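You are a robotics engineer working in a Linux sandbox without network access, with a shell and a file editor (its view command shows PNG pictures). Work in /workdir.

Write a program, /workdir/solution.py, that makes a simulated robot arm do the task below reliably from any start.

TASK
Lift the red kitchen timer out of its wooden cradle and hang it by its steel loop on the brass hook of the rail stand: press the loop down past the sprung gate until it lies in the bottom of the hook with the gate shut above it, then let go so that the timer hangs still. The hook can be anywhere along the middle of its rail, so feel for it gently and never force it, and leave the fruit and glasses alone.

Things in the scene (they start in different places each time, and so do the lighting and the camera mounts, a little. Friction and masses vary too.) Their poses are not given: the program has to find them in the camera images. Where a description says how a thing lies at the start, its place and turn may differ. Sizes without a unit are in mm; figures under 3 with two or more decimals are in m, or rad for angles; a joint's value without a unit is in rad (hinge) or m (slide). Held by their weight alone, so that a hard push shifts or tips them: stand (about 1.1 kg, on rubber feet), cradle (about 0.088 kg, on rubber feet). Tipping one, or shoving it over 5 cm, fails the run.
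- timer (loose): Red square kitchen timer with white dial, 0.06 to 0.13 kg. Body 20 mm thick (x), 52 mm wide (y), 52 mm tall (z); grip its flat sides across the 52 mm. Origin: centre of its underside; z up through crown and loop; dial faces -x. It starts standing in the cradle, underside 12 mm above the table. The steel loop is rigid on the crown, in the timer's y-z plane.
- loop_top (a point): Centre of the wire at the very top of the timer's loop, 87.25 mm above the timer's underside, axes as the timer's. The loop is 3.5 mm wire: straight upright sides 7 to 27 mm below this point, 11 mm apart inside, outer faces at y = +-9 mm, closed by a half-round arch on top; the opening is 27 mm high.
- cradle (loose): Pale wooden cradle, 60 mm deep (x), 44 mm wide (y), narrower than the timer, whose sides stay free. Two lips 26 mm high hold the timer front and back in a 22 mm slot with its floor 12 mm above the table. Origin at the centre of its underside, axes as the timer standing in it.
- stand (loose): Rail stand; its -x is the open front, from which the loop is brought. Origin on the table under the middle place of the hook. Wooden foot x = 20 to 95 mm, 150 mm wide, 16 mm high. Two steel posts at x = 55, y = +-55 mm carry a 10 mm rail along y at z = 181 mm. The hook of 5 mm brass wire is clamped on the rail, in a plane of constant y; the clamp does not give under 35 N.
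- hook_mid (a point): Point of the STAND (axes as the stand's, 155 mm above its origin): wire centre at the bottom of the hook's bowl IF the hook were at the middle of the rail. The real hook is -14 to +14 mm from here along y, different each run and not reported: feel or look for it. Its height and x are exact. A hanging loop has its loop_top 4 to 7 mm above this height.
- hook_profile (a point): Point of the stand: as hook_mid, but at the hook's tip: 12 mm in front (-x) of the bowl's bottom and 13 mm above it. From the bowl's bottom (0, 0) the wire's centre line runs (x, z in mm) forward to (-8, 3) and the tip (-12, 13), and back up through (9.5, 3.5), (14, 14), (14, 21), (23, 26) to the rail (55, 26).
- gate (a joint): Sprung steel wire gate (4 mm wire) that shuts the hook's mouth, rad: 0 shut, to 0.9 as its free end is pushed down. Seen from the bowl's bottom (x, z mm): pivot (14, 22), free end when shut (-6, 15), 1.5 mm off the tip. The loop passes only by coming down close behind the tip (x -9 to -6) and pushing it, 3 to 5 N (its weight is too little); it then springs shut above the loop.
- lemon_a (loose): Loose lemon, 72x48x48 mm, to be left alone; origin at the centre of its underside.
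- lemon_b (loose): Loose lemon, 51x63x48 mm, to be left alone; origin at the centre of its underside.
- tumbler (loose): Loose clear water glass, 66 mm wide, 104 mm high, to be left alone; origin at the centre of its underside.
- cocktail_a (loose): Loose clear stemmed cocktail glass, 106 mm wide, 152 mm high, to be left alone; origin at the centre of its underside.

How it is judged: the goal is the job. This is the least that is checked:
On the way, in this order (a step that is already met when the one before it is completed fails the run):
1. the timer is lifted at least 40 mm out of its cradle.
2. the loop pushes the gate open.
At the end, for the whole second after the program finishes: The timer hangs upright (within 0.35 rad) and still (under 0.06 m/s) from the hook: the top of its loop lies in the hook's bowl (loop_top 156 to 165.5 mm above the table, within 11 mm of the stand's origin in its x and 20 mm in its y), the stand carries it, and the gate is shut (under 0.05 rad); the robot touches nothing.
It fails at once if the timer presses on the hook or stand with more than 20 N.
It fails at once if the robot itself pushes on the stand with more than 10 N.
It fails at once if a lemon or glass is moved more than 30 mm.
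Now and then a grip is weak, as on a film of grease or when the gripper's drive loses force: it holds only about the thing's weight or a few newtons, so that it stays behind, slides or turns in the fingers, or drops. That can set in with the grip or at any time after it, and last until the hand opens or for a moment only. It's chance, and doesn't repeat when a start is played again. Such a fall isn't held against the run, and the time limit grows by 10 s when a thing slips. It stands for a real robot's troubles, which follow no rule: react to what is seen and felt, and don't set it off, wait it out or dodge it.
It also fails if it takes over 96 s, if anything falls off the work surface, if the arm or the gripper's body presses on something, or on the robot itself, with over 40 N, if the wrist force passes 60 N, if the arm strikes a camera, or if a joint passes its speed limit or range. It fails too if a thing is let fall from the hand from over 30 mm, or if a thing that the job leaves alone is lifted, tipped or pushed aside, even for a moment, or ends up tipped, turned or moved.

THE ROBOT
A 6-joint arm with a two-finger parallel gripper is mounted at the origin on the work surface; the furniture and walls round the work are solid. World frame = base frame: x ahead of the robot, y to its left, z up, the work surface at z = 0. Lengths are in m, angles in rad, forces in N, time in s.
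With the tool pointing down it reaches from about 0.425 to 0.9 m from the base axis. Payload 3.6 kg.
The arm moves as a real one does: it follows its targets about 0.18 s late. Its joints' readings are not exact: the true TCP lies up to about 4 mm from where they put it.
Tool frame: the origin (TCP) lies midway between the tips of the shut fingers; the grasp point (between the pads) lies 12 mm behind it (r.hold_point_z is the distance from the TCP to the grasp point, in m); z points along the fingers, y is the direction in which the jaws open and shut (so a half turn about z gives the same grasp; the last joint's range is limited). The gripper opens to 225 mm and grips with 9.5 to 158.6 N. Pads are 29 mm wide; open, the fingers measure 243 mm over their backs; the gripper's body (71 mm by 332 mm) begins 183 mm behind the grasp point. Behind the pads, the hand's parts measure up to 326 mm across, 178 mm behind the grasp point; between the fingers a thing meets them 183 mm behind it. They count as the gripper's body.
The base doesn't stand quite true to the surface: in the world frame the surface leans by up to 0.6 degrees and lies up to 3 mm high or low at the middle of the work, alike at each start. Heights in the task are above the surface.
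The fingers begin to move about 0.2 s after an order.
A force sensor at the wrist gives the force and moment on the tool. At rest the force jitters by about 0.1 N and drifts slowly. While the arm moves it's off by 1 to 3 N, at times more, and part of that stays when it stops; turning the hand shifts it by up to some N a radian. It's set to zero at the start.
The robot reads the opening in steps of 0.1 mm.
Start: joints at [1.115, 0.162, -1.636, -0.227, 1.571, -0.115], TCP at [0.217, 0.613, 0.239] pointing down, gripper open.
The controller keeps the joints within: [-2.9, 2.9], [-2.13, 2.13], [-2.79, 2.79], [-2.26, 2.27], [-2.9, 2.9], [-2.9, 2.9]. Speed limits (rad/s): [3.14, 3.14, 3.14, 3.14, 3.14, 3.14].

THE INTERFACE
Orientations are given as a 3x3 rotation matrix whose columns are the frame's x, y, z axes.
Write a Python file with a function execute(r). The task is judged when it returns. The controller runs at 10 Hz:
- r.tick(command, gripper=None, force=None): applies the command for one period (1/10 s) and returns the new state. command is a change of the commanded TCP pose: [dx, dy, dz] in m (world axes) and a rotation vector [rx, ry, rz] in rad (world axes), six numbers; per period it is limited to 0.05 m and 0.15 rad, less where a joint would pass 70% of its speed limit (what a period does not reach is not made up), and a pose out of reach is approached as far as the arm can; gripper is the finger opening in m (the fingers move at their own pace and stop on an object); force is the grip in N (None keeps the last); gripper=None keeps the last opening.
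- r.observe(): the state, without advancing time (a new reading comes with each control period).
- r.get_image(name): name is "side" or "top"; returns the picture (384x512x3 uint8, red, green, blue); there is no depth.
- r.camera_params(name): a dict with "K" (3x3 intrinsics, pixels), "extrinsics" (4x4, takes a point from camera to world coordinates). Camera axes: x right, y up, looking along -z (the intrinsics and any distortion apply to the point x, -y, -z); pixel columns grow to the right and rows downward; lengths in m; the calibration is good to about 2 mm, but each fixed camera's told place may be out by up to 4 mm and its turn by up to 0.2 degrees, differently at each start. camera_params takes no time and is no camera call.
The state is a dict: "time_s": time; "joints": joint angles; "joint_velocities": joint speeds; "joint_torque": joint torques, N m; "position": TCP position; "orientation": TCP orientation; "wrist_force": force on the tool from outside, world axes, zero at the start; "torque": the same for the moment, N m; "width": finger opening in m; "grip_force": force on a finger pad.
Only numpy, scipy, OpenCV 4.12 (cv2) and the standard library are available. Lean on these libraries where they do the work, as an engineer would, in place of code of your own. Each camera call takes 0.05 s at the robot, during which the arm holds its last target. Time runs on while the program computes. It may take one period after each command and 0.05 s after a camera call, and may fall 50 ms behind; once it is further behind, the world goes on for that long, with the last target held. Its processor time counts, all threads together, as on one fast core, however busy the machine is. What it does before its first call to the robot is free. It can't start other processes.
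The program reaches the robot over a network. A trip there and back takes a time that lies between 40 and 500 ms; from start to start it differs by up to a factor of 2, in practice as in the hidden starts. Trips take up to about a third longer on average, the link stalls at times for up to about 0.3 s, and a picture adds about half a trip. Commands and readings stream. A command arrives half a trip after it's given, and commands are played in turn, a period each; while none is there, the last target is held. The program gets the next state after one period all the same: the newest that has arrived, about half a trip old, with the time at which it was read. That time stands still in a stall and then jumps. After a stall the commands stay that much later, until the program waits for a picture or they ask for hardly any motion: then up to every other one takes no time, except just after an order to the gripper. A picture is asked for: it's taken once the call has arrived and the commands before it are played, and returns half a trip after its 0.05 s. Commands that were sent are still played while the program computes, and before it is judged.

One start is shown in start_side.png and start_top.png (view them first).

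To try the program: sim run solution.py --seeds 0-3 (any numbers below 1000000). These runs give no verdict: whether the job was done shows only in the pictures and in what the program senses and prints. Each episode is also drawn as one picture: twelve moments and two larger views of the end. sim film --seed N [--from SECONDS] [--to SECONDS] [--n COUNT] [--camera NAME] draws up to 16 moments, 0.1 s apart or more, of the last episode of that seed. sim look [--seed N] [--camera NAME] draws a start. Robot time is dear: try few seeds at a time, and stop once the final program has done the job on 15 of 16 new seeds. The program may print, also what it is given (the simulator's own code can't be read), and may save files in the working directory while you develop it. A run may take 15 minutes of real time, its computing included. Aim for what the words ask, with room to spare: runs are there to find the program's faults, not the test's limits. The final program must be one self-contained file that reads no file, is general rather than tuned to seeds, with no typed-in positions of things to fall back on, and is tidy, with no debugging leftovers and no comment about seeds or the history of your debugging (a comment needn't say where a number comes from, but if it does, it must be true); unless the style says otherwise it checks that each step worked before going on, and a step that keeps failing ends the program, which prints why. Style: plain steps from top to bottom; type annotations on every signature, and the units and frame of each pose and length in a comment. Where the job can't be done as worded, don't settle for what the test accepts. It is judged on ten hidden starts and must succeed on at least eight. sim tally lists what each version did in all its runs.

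View /workdir/start_side.png

View /workdir/start_top.png

```bash
cd /workdir; ls -la; sim --help; sim run --help; sim look --help; sim film --help; nproc; python3 -c "import cv2,scipy,numpy;print(cv2.__version__,scipy.__version__,numpy.__version__)"
```

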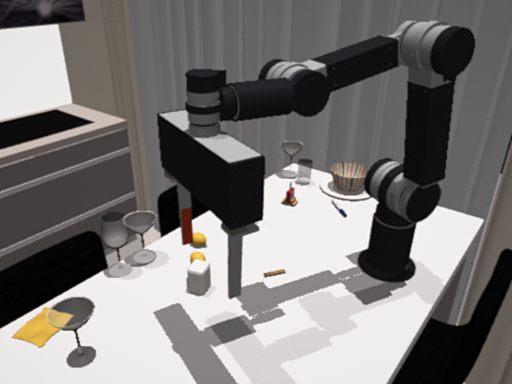

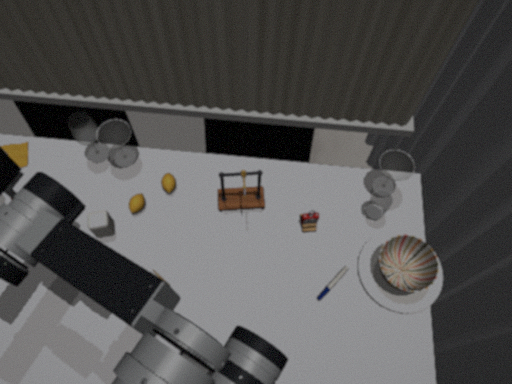

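```text
total 576
drwxr-xr-x  3 agent agent   4096 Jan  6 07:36 .
drwxr-xr-x 23 root  root    4096 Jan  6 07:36 ..
drwxr-xr-x  2 agent agent   4096 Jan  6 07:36 pics
-rw-r--r--  1 agent agent 239449 Jan  1  1970 start_side.png
-rw-r--r--  1 agent agent 335494 Jan  1  1970 start_top.png
usage: sim [-h] {run,look,film,tally} ...

positional arguments:
  {run,look,film,tally}

options:
  -h, --help            show this help message and exit
usage: sim run [-h] [--seeds SEEDS] [--film] program

positional arguments:
  program

options:
  -h, --help     show this help message and exit
  --seeds SEEDS
  --film
usage: sim look [-h] [--seed SEED] [--camera CAMERA]

options:
  -h, --help       show this help message and exit
  --seed SEED
  --camera CAMERA
usage: sim film [-h] [--seed SEED] [--from START] [--to STOP] [--n N]
                [--camera CAMERA]

options:
  -h, --help       show this help message and exit
  --seed SEED
  --from START
  --to STOP
  --n N
  --camera CAMERA
4
4.12.0 1.16.1 2.3.5
```

```bash
cd /workdir; for s in 0 1 2 3; do sim look --seed $s; done; ls -la pics; sim tally
```

```text
picture: /workdir/pics/look_1.png
picture: /workdir/pics/look_2.png
picture: /workdir/pics/look_3.png
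picture: /workdir/pics/look_4.png
total 932
drwxr-xr-x 2 agent agent   4096 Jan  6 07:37 .
drwxr-xr-x 3 agent agent   4096 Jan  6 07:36 ..
-rw-r--r-- 1 agent agent 233012 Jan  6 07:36 look_1.png
-rw-r--r-- 1 agent agent 237228 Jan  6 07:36 look_2.png
-rw-r--r-- 1 agent agent 241191 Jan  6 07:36 look_3.png
-rw-r--r-- 1 agent agent 232491 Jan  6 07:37 look_4.png
no runs yet
```

```bash
cd /workdir; for s in 0 1 2 3 4 5 6 7; do sim look --seed $s --camera top; done; python3 -c "
import cv2,numpy as np
a=[cv2.imread(f'pics/look_{i}.png') for i in range(1,13)]
print([x.shape for x in a])
cv2.imwrite('m1.png',np.vstack([np.hstack(a[0:2]),np.hstack(a[2:4])]))
cv2.imwrite('m2.png',np.vstack([np.hstack(a[4:7]),np.hstack(a[7:10]),np.hstack(a[9:12])]))
"
```

View /workdir/m1.png

View /workdir/m2.png

```text
picture: /workdir/pics/look_5.png
picture: /workdir/pics/look_6.png
picture: /workdir/pics/look_7.png
picture: /workdir/pics/look_8.png
picture: /workdir/pics/look_9.png
picture: /workdir/pics/look_10.png
picture: /workdir/pics/look_11.png
picture: /workdir/pics/look_12.png
[(384, 512, 3), (384, 512, 3), (384, 512, 3), (384, 512, 3), (384, 512, 3), (384, 512, 3), (384, 512, 3), (384, 512, 3), (384, 512, 3), (384, 512, 3), (384, 512, 3), (384, 512, 3)]
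```

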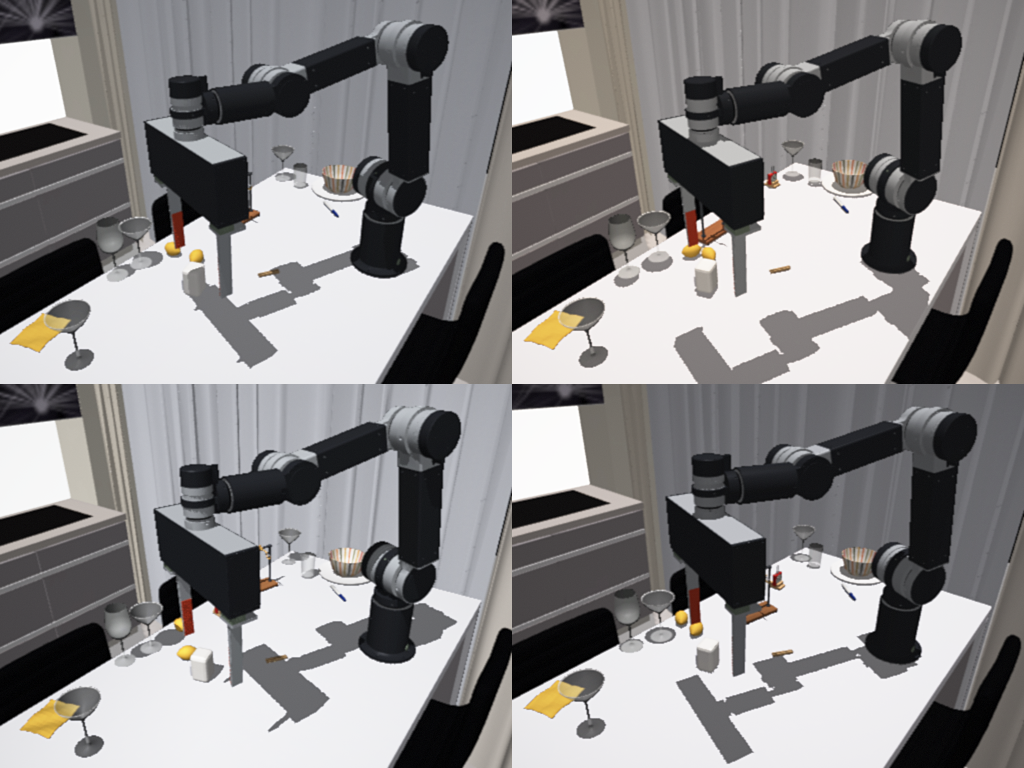

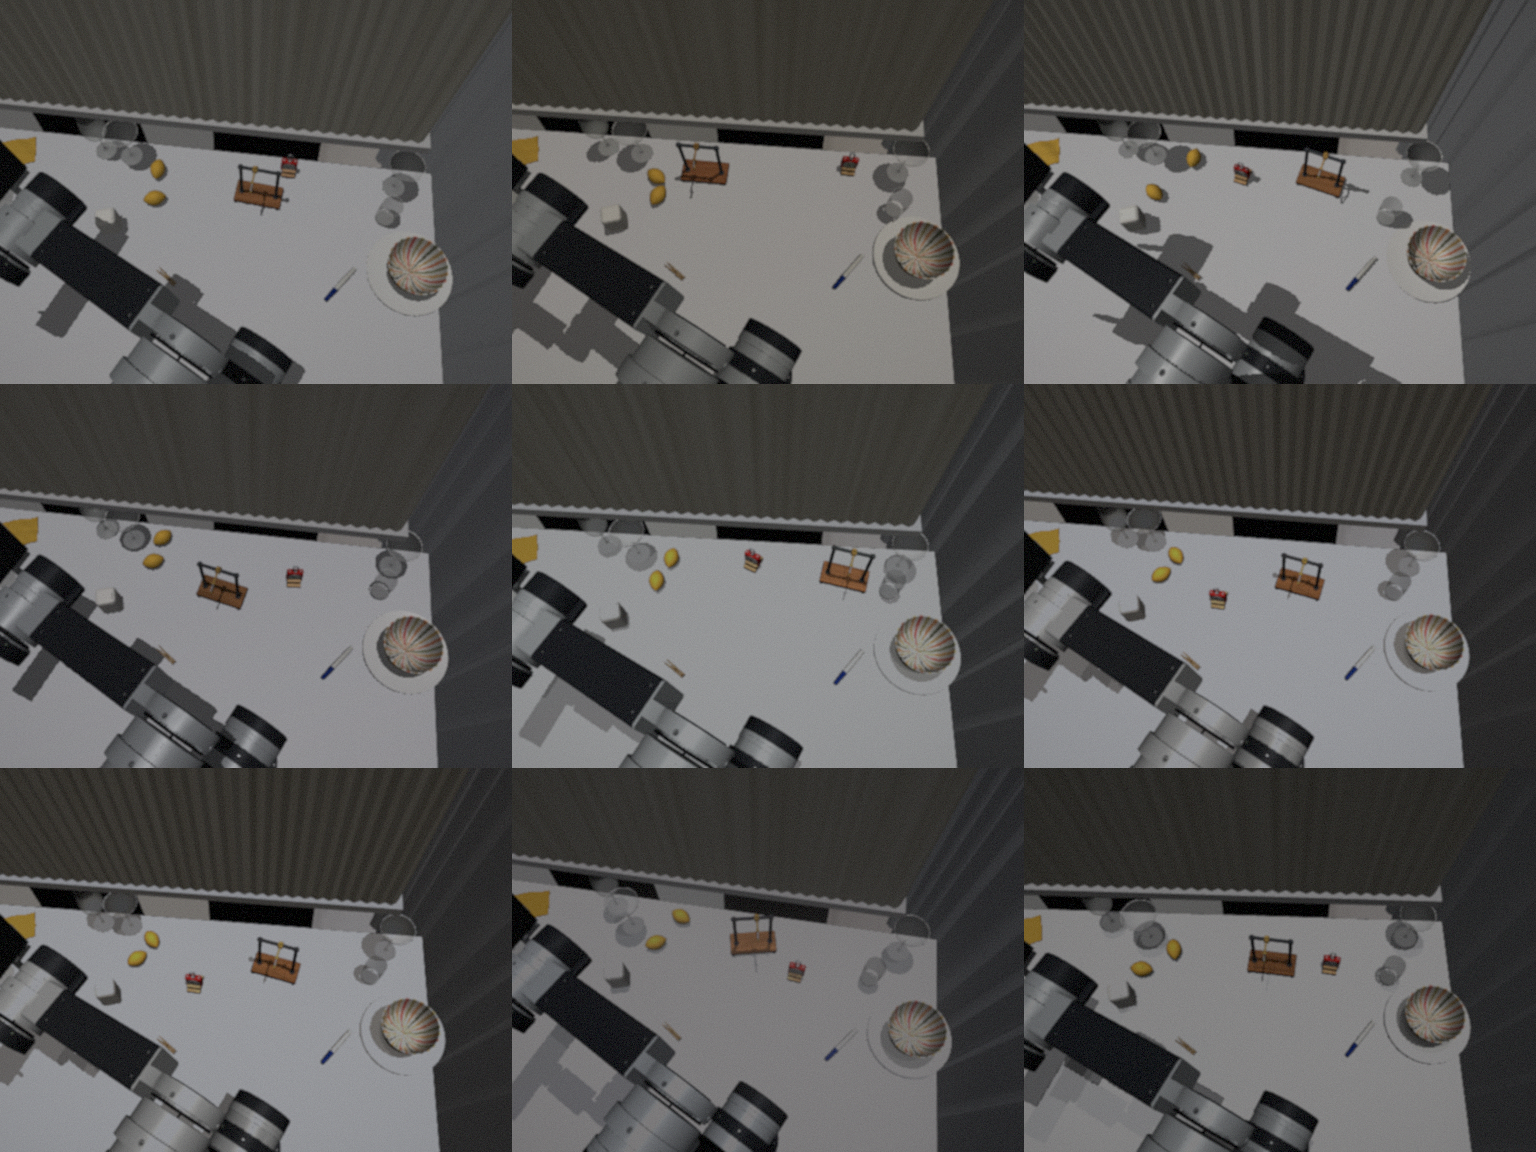

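```bash
cd /workdir; mkdir -p data; cat > probe1.py <<'E'
import numpy as np, pickle, time, os
def execute(r):
    np.set_printoptions(precision=4,suppress=True)
    s=r.observe(); print(s, r.hold_point_z)
    d={n:r.camera_params(n) for n in('side','top')}; print(d)
    for i in range(25):
        s=r.tick([0.0,0,0.012 if i<18 else 0,0,0,0],gripper=0.1)
        print(round(s['time_s'],2),s['position'],s['wrist_force'],s['width'])
    d['img']={}
    for n in('side','top'):
        d['img'][n]=[]
        for k in range(4):
            d['img'][n].append(r.get_image(n)); print(r.observe()['time_s'])
    k=len(os.listdir('data'))
    pickle.dump(d,open(f'data/p{k}.pkl','wb'))
E
sim run probe1.py --seeds 0; ls data
```

```text
seed 0: ran (7.04 s)
  peaks (forces smoothed over 0.04 s; joint_speed as a share of its limit): {'wrist_N': 2.41, 'joint_speed': 0.17}
  printed:
    {'time_s': 0.0, 'joints': array([ 1.1147,  0.1618, -1.6363, -0.2264,  1.5708, -0.1153]), 'joint_velocities': array([ 0.0003, -0.0002, -0.0007, -0.0003, -0.0009, -0.    ]), 'joint_torque': array([  0.2517, -60.1515,  40.653 , -11.0423,  -0.0318,   0.0173]), 'position': array([0.2171, 0.6124, 0.238 ]), 'orientation': array([[ 0.3342,  0.9425, -0.0004],
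           [ 0.9425, -0.3342, -0.0008],
           [-0.0009, -0.0001, -1.    ]]), 'wrist_force': array([0., 0., 0.]), 'torque': array([-0.    , -0.0005,  0.0003]), 'grip_force': 0.0, 'width': 0.22490000000000002} 0.0115
    {'side': {'K': array([[439.0641,   0.    , 249.8231],
           [  0.    , 439.0641, 190.4306],
           [  0.    ,   0.    ,   1.    ]]), 'extrinsics': array([[-0.8017,  0.2425, -0.5463, -0.4053],
           [-0.5972, -0.3623,  0.7156,  1.2277],
           [-0.0244,  0.9   ,  0.4352,  0.8556],
           [ 0.    ,  0.    ,  0.    ,  1.    ]])}, 'top': {'K': array([[445.9042,   0.    , 250.9235],
           [  0.    , 445.9042, 184.2337],
           [  0.    ,   0.    ,   1.    ]]), 'extrinsics': array([[ 0.1179,  0.8949, -0.4303, -0.0302],
           [-0.993 ,  0.1047, -0.0545, -0.0221],
           [-0.0037,  0.4338,  0.901 ,  1.3072],
           [ 0.    ,  0.    ,  0.    ,  1.    ]])}}
    0.0 [0.2171 0.6124 0.238 ] [0. 0. 0.] 0.22490000000000002
    0.07 [0.2171 0.6124 0.238 ] [0.0821 0.1274 0.1594] 0.22490000000000002
    0.18 [0.2171 0.6124 0.238 ] [0.0509 0.1796 0.3952] 0.22490000000000002
    0.27 [0.2169 0.612  0.2383] [-0.1038 -0.7527 -1.865 ] 0.22490000000000002
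    0.37 [0.2167 0.6114 0.2445] [-0.7811  0.9592 -1.1466] 0.2233
    0.46 [0.217  0.6122 0.2554] [-0.055   0.2042  0.549 ] 0.2134
    0.57 [0.2173 0.6127 0.2691] [-0.9917  0.9238 -0.6658] 0.1981
    0.69 [0.2173 0.6127 0.2825] [-1.0224  0.5158  0.0099] 0.1824
    0.77 [0.2173 0.6127 0.2914] [-1.4782 -0.1565  1.0442] 0.17220000000000002
    0.89 [0.2173 0.6128 0.3063] [-0.5553 -0.3956 -0.5157] 0.1554
    0.98 [0.2173 0.6128 0.3173] [-0.7473 -0.0852 -0.6011] 0.14300000000000002
    1.07 [0.2173 0.6128 0.3276] [-0.4388  1.2711  0.0161] 0.1317
    1.15 [0.2173 0.6128 0.3383] [ 0.2043  0.3602 -0.1125] 0.12050000000000001
    1.29 [0.2172 0.6125 0.3576] [-0.7477 -0.2075 -0.1393] 0.1029
    1.4 [0.2171 0.6124 0.3727] [-0.1278  1.1123  0.3138] 0.1003
    1.48 [0.2171 0.6123 0.382 ] [-0.0232  0.1682  0.4325] 0.10010000000000001
    1.56 [0.217  0.6122 0.392 ] [-0.6594  0.444   0.264 ] 0.1
    1.68 [0.217  0.6121 0.4071] [-0.3165  0.1587 -0.0877] 0.1
    1.76 [0.217  0.612  0.4161] [-0.1508  0.3973 -0.495 ] 0.1
    1.88 [0.2169 0.612  0.4311] [ 0.3848 -0.0537 -0.1093] 0.1
    1.96 [0.2169 0.6119 0.4401] [ 0.6367 -0.5975  0.0047] 0.1
    2.06 [0.2169 0.6119 0.4509] [0.1257 0.1903 2.2485] 0.1
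    2.2 [0.2169 0.6119 0.4562] [-0.3784 -0.0041  0.9289] 0.1
    2.3 [0.217  0.6121 0.4558] [-0.1912  0.4705  0.2474] 0.1
    2.36 [0.217  0.6122 0.4554] [-0.1285  0.4567 -0.1213] 0.1
    2.7833
    3.2
    3.6417
    3.9833
    4.4667
    4.8333
    5.2167
    5.6333
seed 0 drawn, picture: /workdir/pics/film_1_0.png
1 run
p0.pkl
```

```bash
cd /workdir; python3 -c "
import cv2,numpy as np,pickle
d=pickle.load(open('data/p0.pkl','rb'))
S=np.mean(d['img']['side'],0).astype('u1')[...,::-1];T=np.mean(d['img']['top'],0).astype('u1')[...,::-1]
f=lambda a:cv2.resize(a,None,fx=8,fy=8,interpolation=cv2.INTER_CUBIC)
a=f(S[140:240,180:320]);b=f(cv2.convertScaleAbs(T[135:235,200:340],alpha=1.6))
cv2.imwrite('m1.png',np.vstack([a,b]));cv2.imwrite('m2.png',np.hstack([S,T]))
print(np.std(np.array(d['img']['top'],float),0).mean(),np.std(np.array(d['img']['side'],float),0).mean())
"
```

View /workdir/m1.png

View /workdir/m2.png

View /workdir/pics/film_1_0.png

```text
2.289567160214495 0.5309880134077949
```

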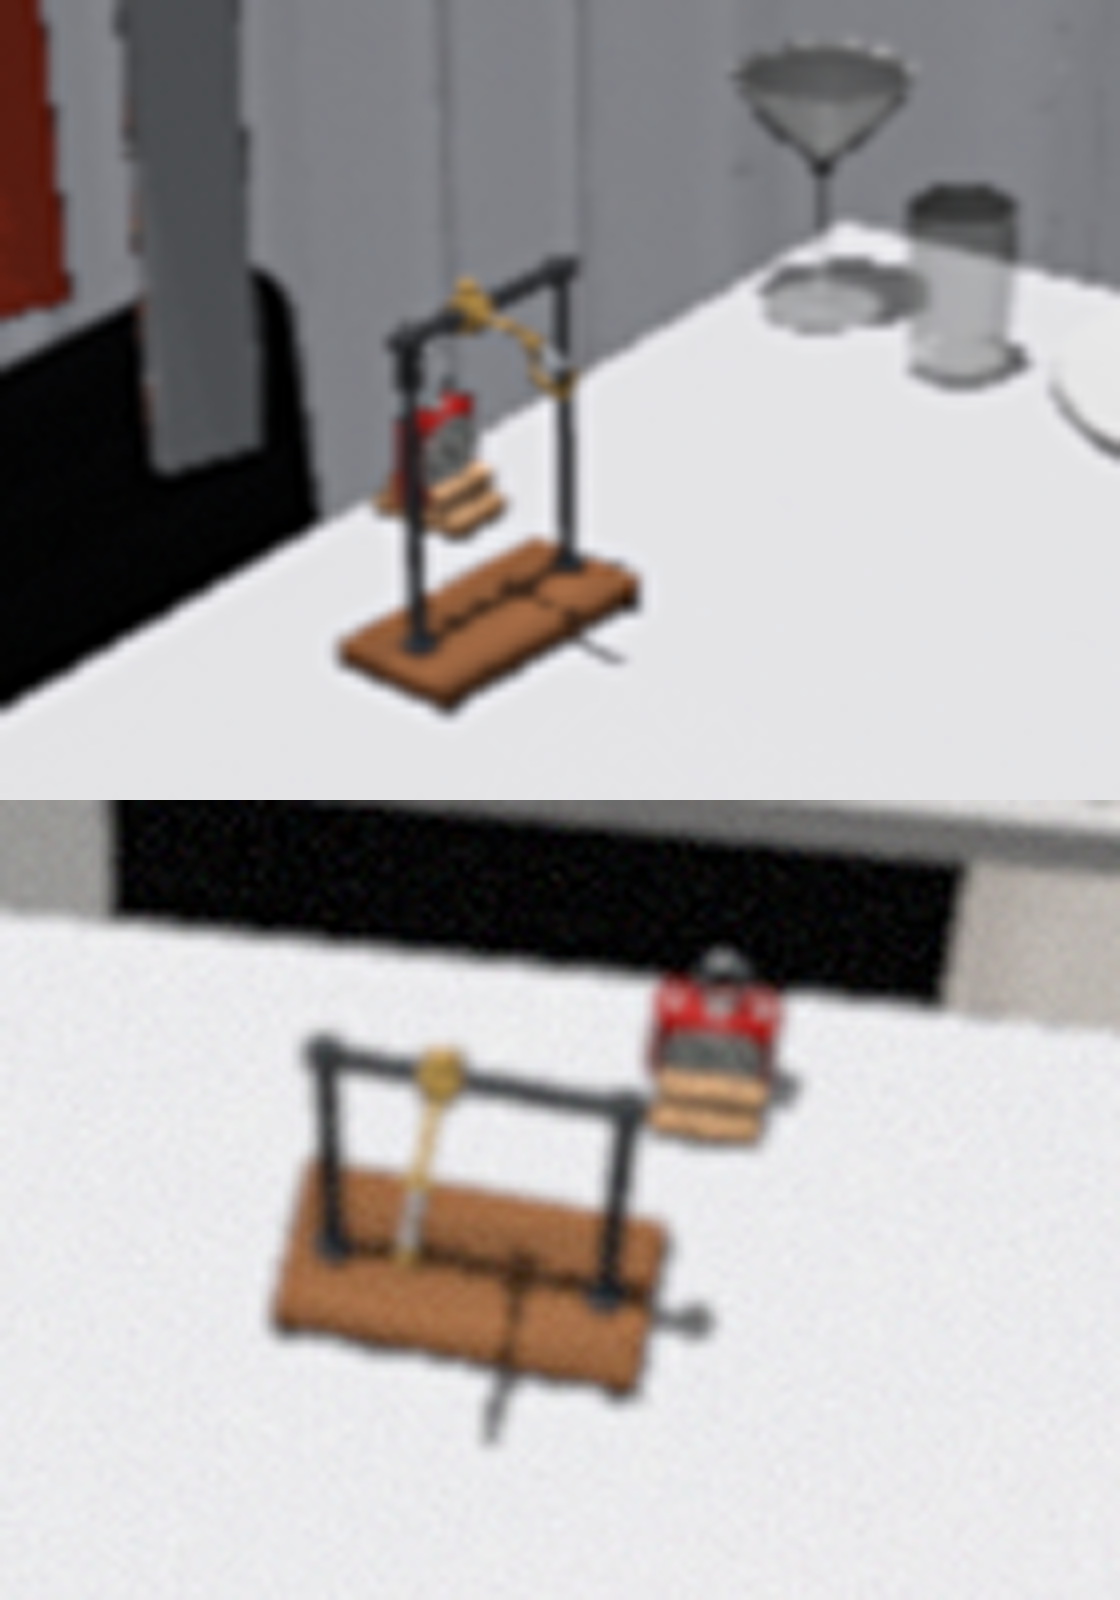

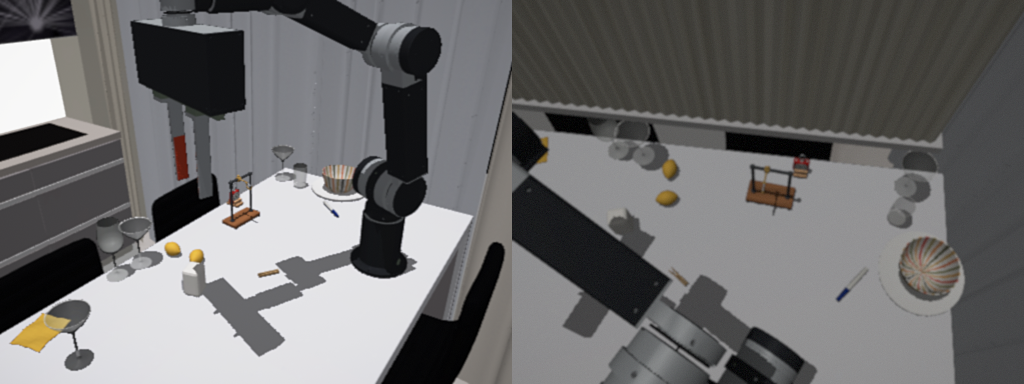

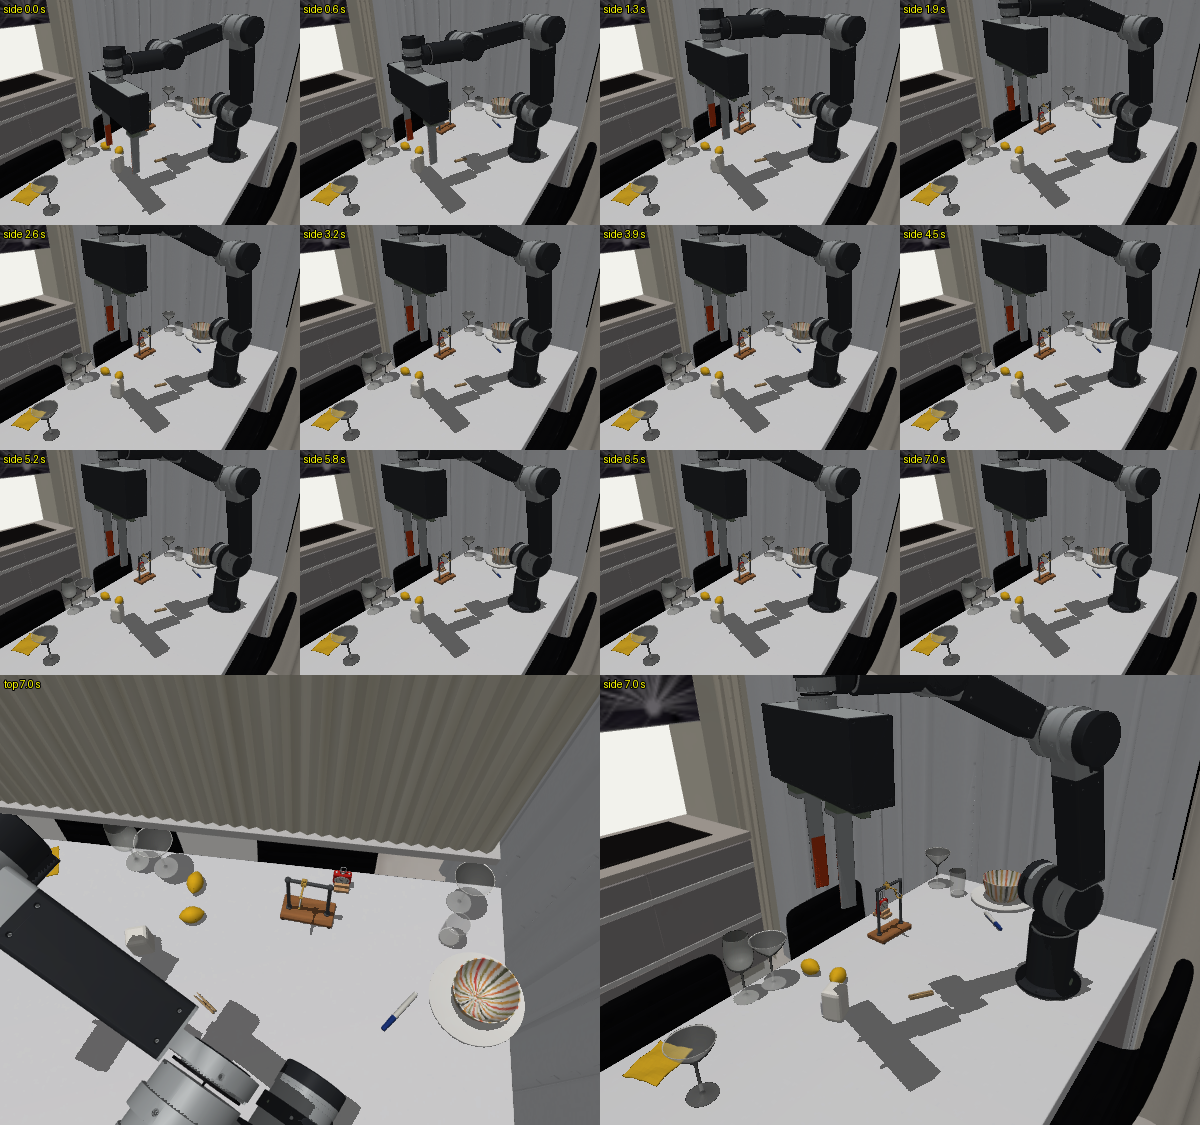

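```bash
cd /workdir; cat > probe2.py <<'E'
import numpy as np, pickle, os
def execute(r):
    d={n:r.camera_params(n) for n in('side','top')}
    d['img']={'top':[r.get_image('top') for k in range(2)]}
    print(r.observe()['time_s'])
    k=len(os.listdir('data'))
    pickle.dump(d,open(f'data/p{k}.pkl','wb'))
E
sim run probe2.py --seeds 1-9 | grep -v peaks; ls data; python3 -c "
import cv2,numpy as np,pickle
o=[]
for k in range(10):
    d=pickle.load(open(f'data/p{k}.pkl','rb'))
    T=np.mean(d['img']['top'][:2],0)
    w=np.median(T[230:280,230:300].reshape(-1,3),0); print(w)
    T=T/w
    red=cv2.GaussianBlur(T[...,0]-2*T[...,1]+T[...,2]*0.5,(0,0),2); y,x=np.unravel_index(red[120:260,130:380].argmax(),(140,250)); y+=120;x+=130
    o.append(cv2.resize((T[y-15:y+21,x-18:x+18,::-1]*200).clip(0,255).astype('u1'),None,fx=9,fy=9,interpolation=cv2.INTER_CUBIC))
cv2.imwrite('m1.png',np.vstack([np.hstack(o[:5]),np.hstack(o[5:])]))
"
```

View /workdir/m1.png

```text
seed 1: ran (2.09 s)
  printed:
    0.6417
seed 2: ran (2.04 s)
  printed:
    0.65
seed 3: ran (2.11 s)
  printed:
    0.6833
seed 4: ran (2.06 s)
  printed:
    0.675
seed 5: ran (2.09 s)
  printed:
    0.7083
seed 6: ran (2.2 s)
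  printed:
    0.775
seed 7: ran (1.93 s)
  printed:
    0.55
seed 8: ran (2.24 s)
  printed:
    0.8
seed 9: ran (1.97 s)
  printed:
    0.5833
9 run
p0.pkl
p1.pkl
p2.pkl
p3.pkl
p4.pkl
p5.pkl
p6.pkl
p7.pkl
p8.pkl
p9.pkl
[147.5 146.5 148. ]
[148.5 149.5 151. ]
[141.5 138.5 135. ]
[144.5 144.  147.5]
[152.5 151.5 151.5]
[133.  132.  132.5]
[149.5 151.  155. ]
[125.5 124.  125. ]
[151.  154.5 160.5]
[152.  151.5 151. ]
```

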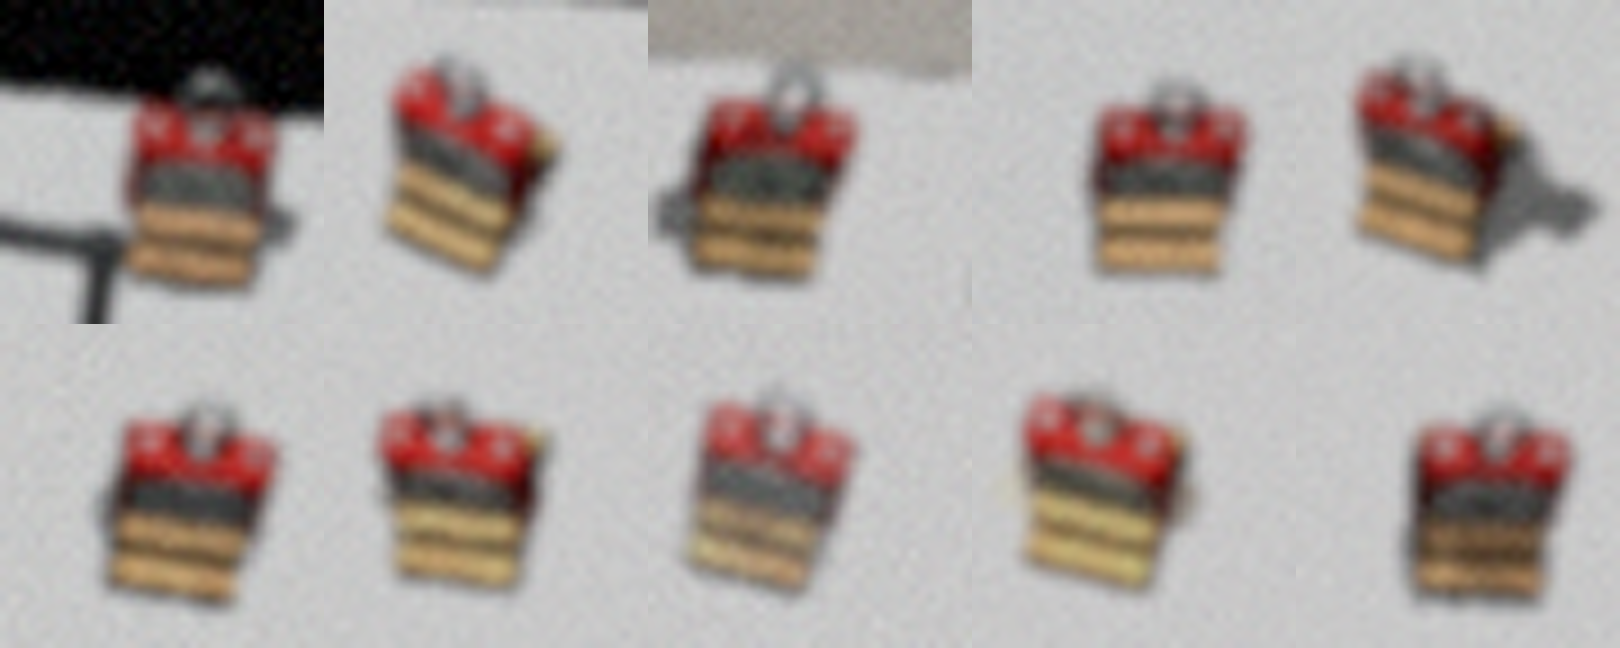

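```bash
cd /workdir; cat > vis.py <<'E'
import itertools
import cv2, numpy as np
from scipy.optimize import least_squares
from scipy.spatial.transform import Rotation
cv2.setNumThreads(1)
MM=1e-3
def rz(a): return Rotation.from_rotvec([0,0,a]).as_matrix()
def project(cam,p):
    E=cam['extrinsics']; c=(p-E[:3,3])@E[:3,:3]*[1,-1,-1]
    u=c@cam['K'].T
    return u[...,:2]/u[...,2:]
def unproject(cam,uv,z):
    E=cam['extrinsics']; d=E[:3,:3]@(np.linalg.solve(cam['K'],[uv[0],uv[1],1.])*[1,-1,-1])
    return E[:3,3]+d*(z-E[2,3])/d[2]
CORN=np.array(list(itertools.product((0,1),repeat=3)))
FACES=np.array([[0,1,3,2],[4,6,7,5],[0,4,5,1],[2,3,7,6],[0,2,6,4],[1,5,7,3]])
def box(x,y,z):
    return np.array(list(itertools.product(x,y,z)),float)*MM
def timer_boxes():
    return [box((-10,10),(-26,26),(0,52)),box((-10.5,-10),(-19,19),(5,45)),box((-5,5),(-6,6),(52,60))]
def cradle_boxes(w=8):
    t=[b+[0,0,.012] for b in timer_boxes()]
    return [box((-30,30),(-22,22),(0,12)),box((11,11+w),(-22,22),(12,26)),*t,box((-11-w,-11),(-22,22),(12,26))]
def stand_boxes(h):
    return [box((20,95),(-75,75),(2,16)),box((50,60),(-60,-50),(16,181)),box((50,60),(50,60),(16,181)),box((50,60),(-60,60),(176,186)),
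      box((47,63),(h-7,h+7),(173,189)),box((18,47),(h-2.5,h+2.5),(179,183)),box((-12,14),(h-2.5,h+2.5),(168,176))]
S=4
def render(cam,boxes,corner,size):
    lab=np.zeros((size*S,size*S),np.uint8); n=0
    for b in boxes:
        uv=((project(cam,b)-corner+.5)*S-.5)
        for f in FACES:
            n+=1
            q=uv[f]; a,c=q[1]-q[0],q[2]-q[1]
            if a[0]*c[1]-a[1]*c[0]<0:
                cv2.fillConvexPoly(lab,np.round(q*16).astype(np.int32),n,shift=4)
    ids=np.flatnonzero(np.bincount(lab.ravel()))
    return np.stack([cv2.GaussianBlur(cv2.resize((lab==i).astype(np.float32),(size,size),interpolation=cv2.INTER_AREA),(0,0),.7).ravel() for i in ids],1)
def fit(cam,feat,model,p0,scale,centre,size):
    corner=np.round(centre-size/2).astype(int)
    y=feat[corner[1]:corner[1]+size,corner[0]:corner[0]+size].reshape(size*size,-1)
    def res(q):
        A=render(cam,model(p0+q*scale),corner,size)
        c=np.linalg.solve(A.T@A+1e-2*np.eye(A.shape[1]),A.T@y)
        return (A@c-y).ravel().astype(float)
    def jac(q):
        return np.stack([(res(q+d)-res(q-d))/2 for d in np.eye(len(q))],1)
    o=least_squares(res,np.zeros(len(p0)),jac,max_nfev=12,xtol=1e-2,ftol=1e-3)
    return p0+o.x*scale,o.cost,y,o.fun.reshape(y.shape)+y
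def place(boxes,p): return [b@rz(p[2]).T+[p[0],p[1],0] for b in boxes]
E
cat > t1.py <<'E'
from vis import *
import pickle,time
np.set_printoptions(precision=4,suppress=True)
out=[]
for k in range(10):
    d=pickle.load(open(f'data/p{k}.pkl','rb'));cam=d['top']
    T=np.mean(d['img']['top'][:2],0).astype('f4')
    T/=np.median(T[230:280,230:300].reshape(-1,3),0)
    feat=np.dstack([T[...,0]-T[...,1],T[...,1]-T[...,2]])
    hsv=cv2.cvtColor(cv2.GaussianBlur(T,(0,0),.7),cv2.COLOR_RGB2HSV)
    red=((hsv[...,0]<10)|(hsv[...,0]>345))&(feat[...,0]>.2)
    wood=(hsv[...,0]>12)&(hsv[...,0]<34)&(hsv[...,1]>.3)&(feat[...,0]>.1)
    def blobs(m):
        n,l,st,c=cv2.connectedComponentsWithStats(cv2.morphologyEx(m.astype('u1'),cv2.MORPH_CLOSE,np.ones((3,3))))
        o=np.argsort(-st[1:,4])[:3]+1
        return st[o,4],c[o]
    a,c=blobs(red);a2,c2=blobs(wood); print(k,a,a2)
    t=time.process_time()
    p=unproject(cam,c[0],.06); s=unproject(cam,c2[0],.016)
    r=[]
    for yaw in(-.3,0,.3):
        r.append(fit(cam,feat,lambda q:place(cradle_boxes(),q),np.array([p[0],p[1],yaw]),np.array([.001,.001,.04]),project(cam,p-[0,0,.02]),32))
        print('  T',r[-1][0],r[-1][1])
    A=min(r,key=lambda x:x[1]);r=[]
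    for yaw in(-.15,.15):
        r.append(fit(cam,feat,lambda q:place(stand_boxes(q[3]),q),np.array([s[0]-.0575*np.cos(yaw),s[1]-.0575*np.sin(yaw),yaw,0]),np.array([.001,.001,.02,2]),project(cam,s+[0,0,.06]),72))
        print('  S',r[-1][0],r[-1][1])
    B=min(r,key=lambda x:x[1])
    print(time.process_time()-t)
    def sh(y,n): 
        y=y.reshape(n,n,2); return cv2.resize((np.dstack([0*y[...,0],y[...,1],y[...,0]])*500+40).clip(0,255).astype('u1'),(216,216),interpolation=0)
    out.append(np.hstack([sh(A[2],32),sh(A[3],32),sh(B[2],72),sh(B[3],72)]))
cv2.imwrite('m1.png',np.hstack([np.vstack(out[:5]),np.vstack(out[5:])]))
E
OMP_NUM_THREADS=1 OPENBLAS_NUM_THREADS=1 python3 t1.py
```

View /workdir/m1.png

```text
0 [84 42  3] [868  94  44]
  T [ 0.6597 -0.0579 -0.0182] 0.7006664982257
  T [ 0.6601 -0.0575 -0.0036] 0.70308068533817
  T [ 0.6602 -0.0574  0.0025] 0.7057703732579851
  S [ 0.499   0.0336 -0.0892 12.0173] 9.767259402579727
  S [ 0.499   0.0334 -0.0864 11.608 ] 9.737114379744142
0.6037442569999999
1 [87 47  2] [920  46  40]
  T [ 0.611   0.0648 -0.4169] 0.6637076415176167
  T [ 0.611   0.0648 -0.4204] 0.658609708702549
  T [ 0.611   0.0648 -0.421 ] 0.6522706615437787
  S [ 0.5213 -0.2147 -0.204  -3.0965] 2.2265036823218347
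  S [ 0.5212 -0.215  -0.1975 -3.0983] 2.2443542801749574
0.673985998
2 [86 38  1] [877  79  40]
  T [ 0.6355 -0.2311 -0.0544] 0.7020725124037112
  T [ 0.6355 -0.2311 -0.0544] 0.7040175174482064
  T [ 0.6353 -0.2311 -0.0419] 0.7085804552498648
  S [ 0.5257  0.2287 -0.0295  1.5707] 1.821667260047923
  S [ 0.5257  0.2282 -0.0254  1.6479] 1.8282250525749415
0.550792967
3 [81 40  2] [838  94  41]
  T [ 0.5521 -0.0912  0.0902] 0.6088980387977814
  T [ 0.5521 -0.0912  0.1015] 0.623675879106513
  T [ 0.5518 -0.0912  0.0997] 0.6028759803653321
  S [ 0.4229  0.1407 -0.2027 -1.9228] 1.4953992786590953
  S [ 0.4229  0.1408 -0.2044 -1.8634] 1.5260729063506842
0.5988708410000001
4 [66 38  2] [831  86  43]
  T [ 0.5922  0.1531 -0.2899] 0.6563512060900841
  T [ 0.5925  0.153  -0.2847] 0.6525749938565184
  T [ 0.5925  0.1531 -0.2845] 0.6554747079312274
  S [ 0.5425 -0.087  -0.2704 -2.1948] 1.7067350612045993
  S [ 0.5426 -0.0869 -0.2733 -2.3069] 1.693358500310111
0.6273509939999999
5 [87 37  4] [862  71  39]
  T [ 0.5288 -0.1533 -0.1293] 0.8215508452193894
  T [ 0.5289 -0.1532 -0.1251] 0.8296035290084334
  T [ 0.5288 -0.1532 -0.1293] 0.8217273920844543
  S [ 0.4731  0.0345 -0.0955 11.4043] 1.6079725230033708
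  S [ 0.4731  0.0344 -0.0956 11.4284] 1.60140409145097
0.612826407
6 [96 37] [874  70  52]
  T [ 0.459   0.2074 -0.0918] 0.7208285731977742
  T [ 0.4591  0.2076 -0.068 ] 0.7130444579951002
  T [ 0.4591  0.2074 -0.0716] 0.7225896793178198
  S [ 0.481  -0.03   -0.2224 -8.7443] 1.973772557193814
  S [ 0.4808 -0.0302 -0.2205 -8.6761] 2.005265557568567
0.6753811889999994
7 [79 31  9] [809  29  24]
  T [ 0.5064 -0.0789 -0.1355] 0.4047885142444469
  T [ 0.5066 -0.0787 -0.1244] 0.4045276618391891
  T [ 0.5065 -0.0787 -0.1273] 0.39995972653290285
  S [  0.5342   0.0625   0.2241 -13.1094] 1.720182244758392
  S [  0.5343   0.0618   0.2347 -12.6742] 1.7093195657289912
0.6115451259999993
8 [97 11] [905 128 108]
  T [ 0.4577  0.0496 -0.2212] 0.6803629756577324
  T [ 0.4578  0.0496 -0.214 ] 0.664625486974588
  T [ 0.4578  0.0495 -0.2132] 0.6621483068554381
  S [ 0.5108 -0.2428  0.2142 12.3994] 2.6385675547600007
  S [ 0.5108 -0.2428  0.2154 12.1673] 2.629884272588254
0.7484675439999995
9 [86 20  7] [875  91  36]
  T [ 0.4825 -0.1169  0.1134] 0.5541333279293125
  T [ 0.4825 -0.117   0.1234] 0.534509459628544
  T [ 0.4824 -0.117   0.1249] 0.5341253574525329
  S [ 0.4644  0.2292  0.2451 16.4202] 12.77909796382686
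  S [  0.4644   0.229    0.2444 -13.2286] 11.491075685802425
0.774260924
```

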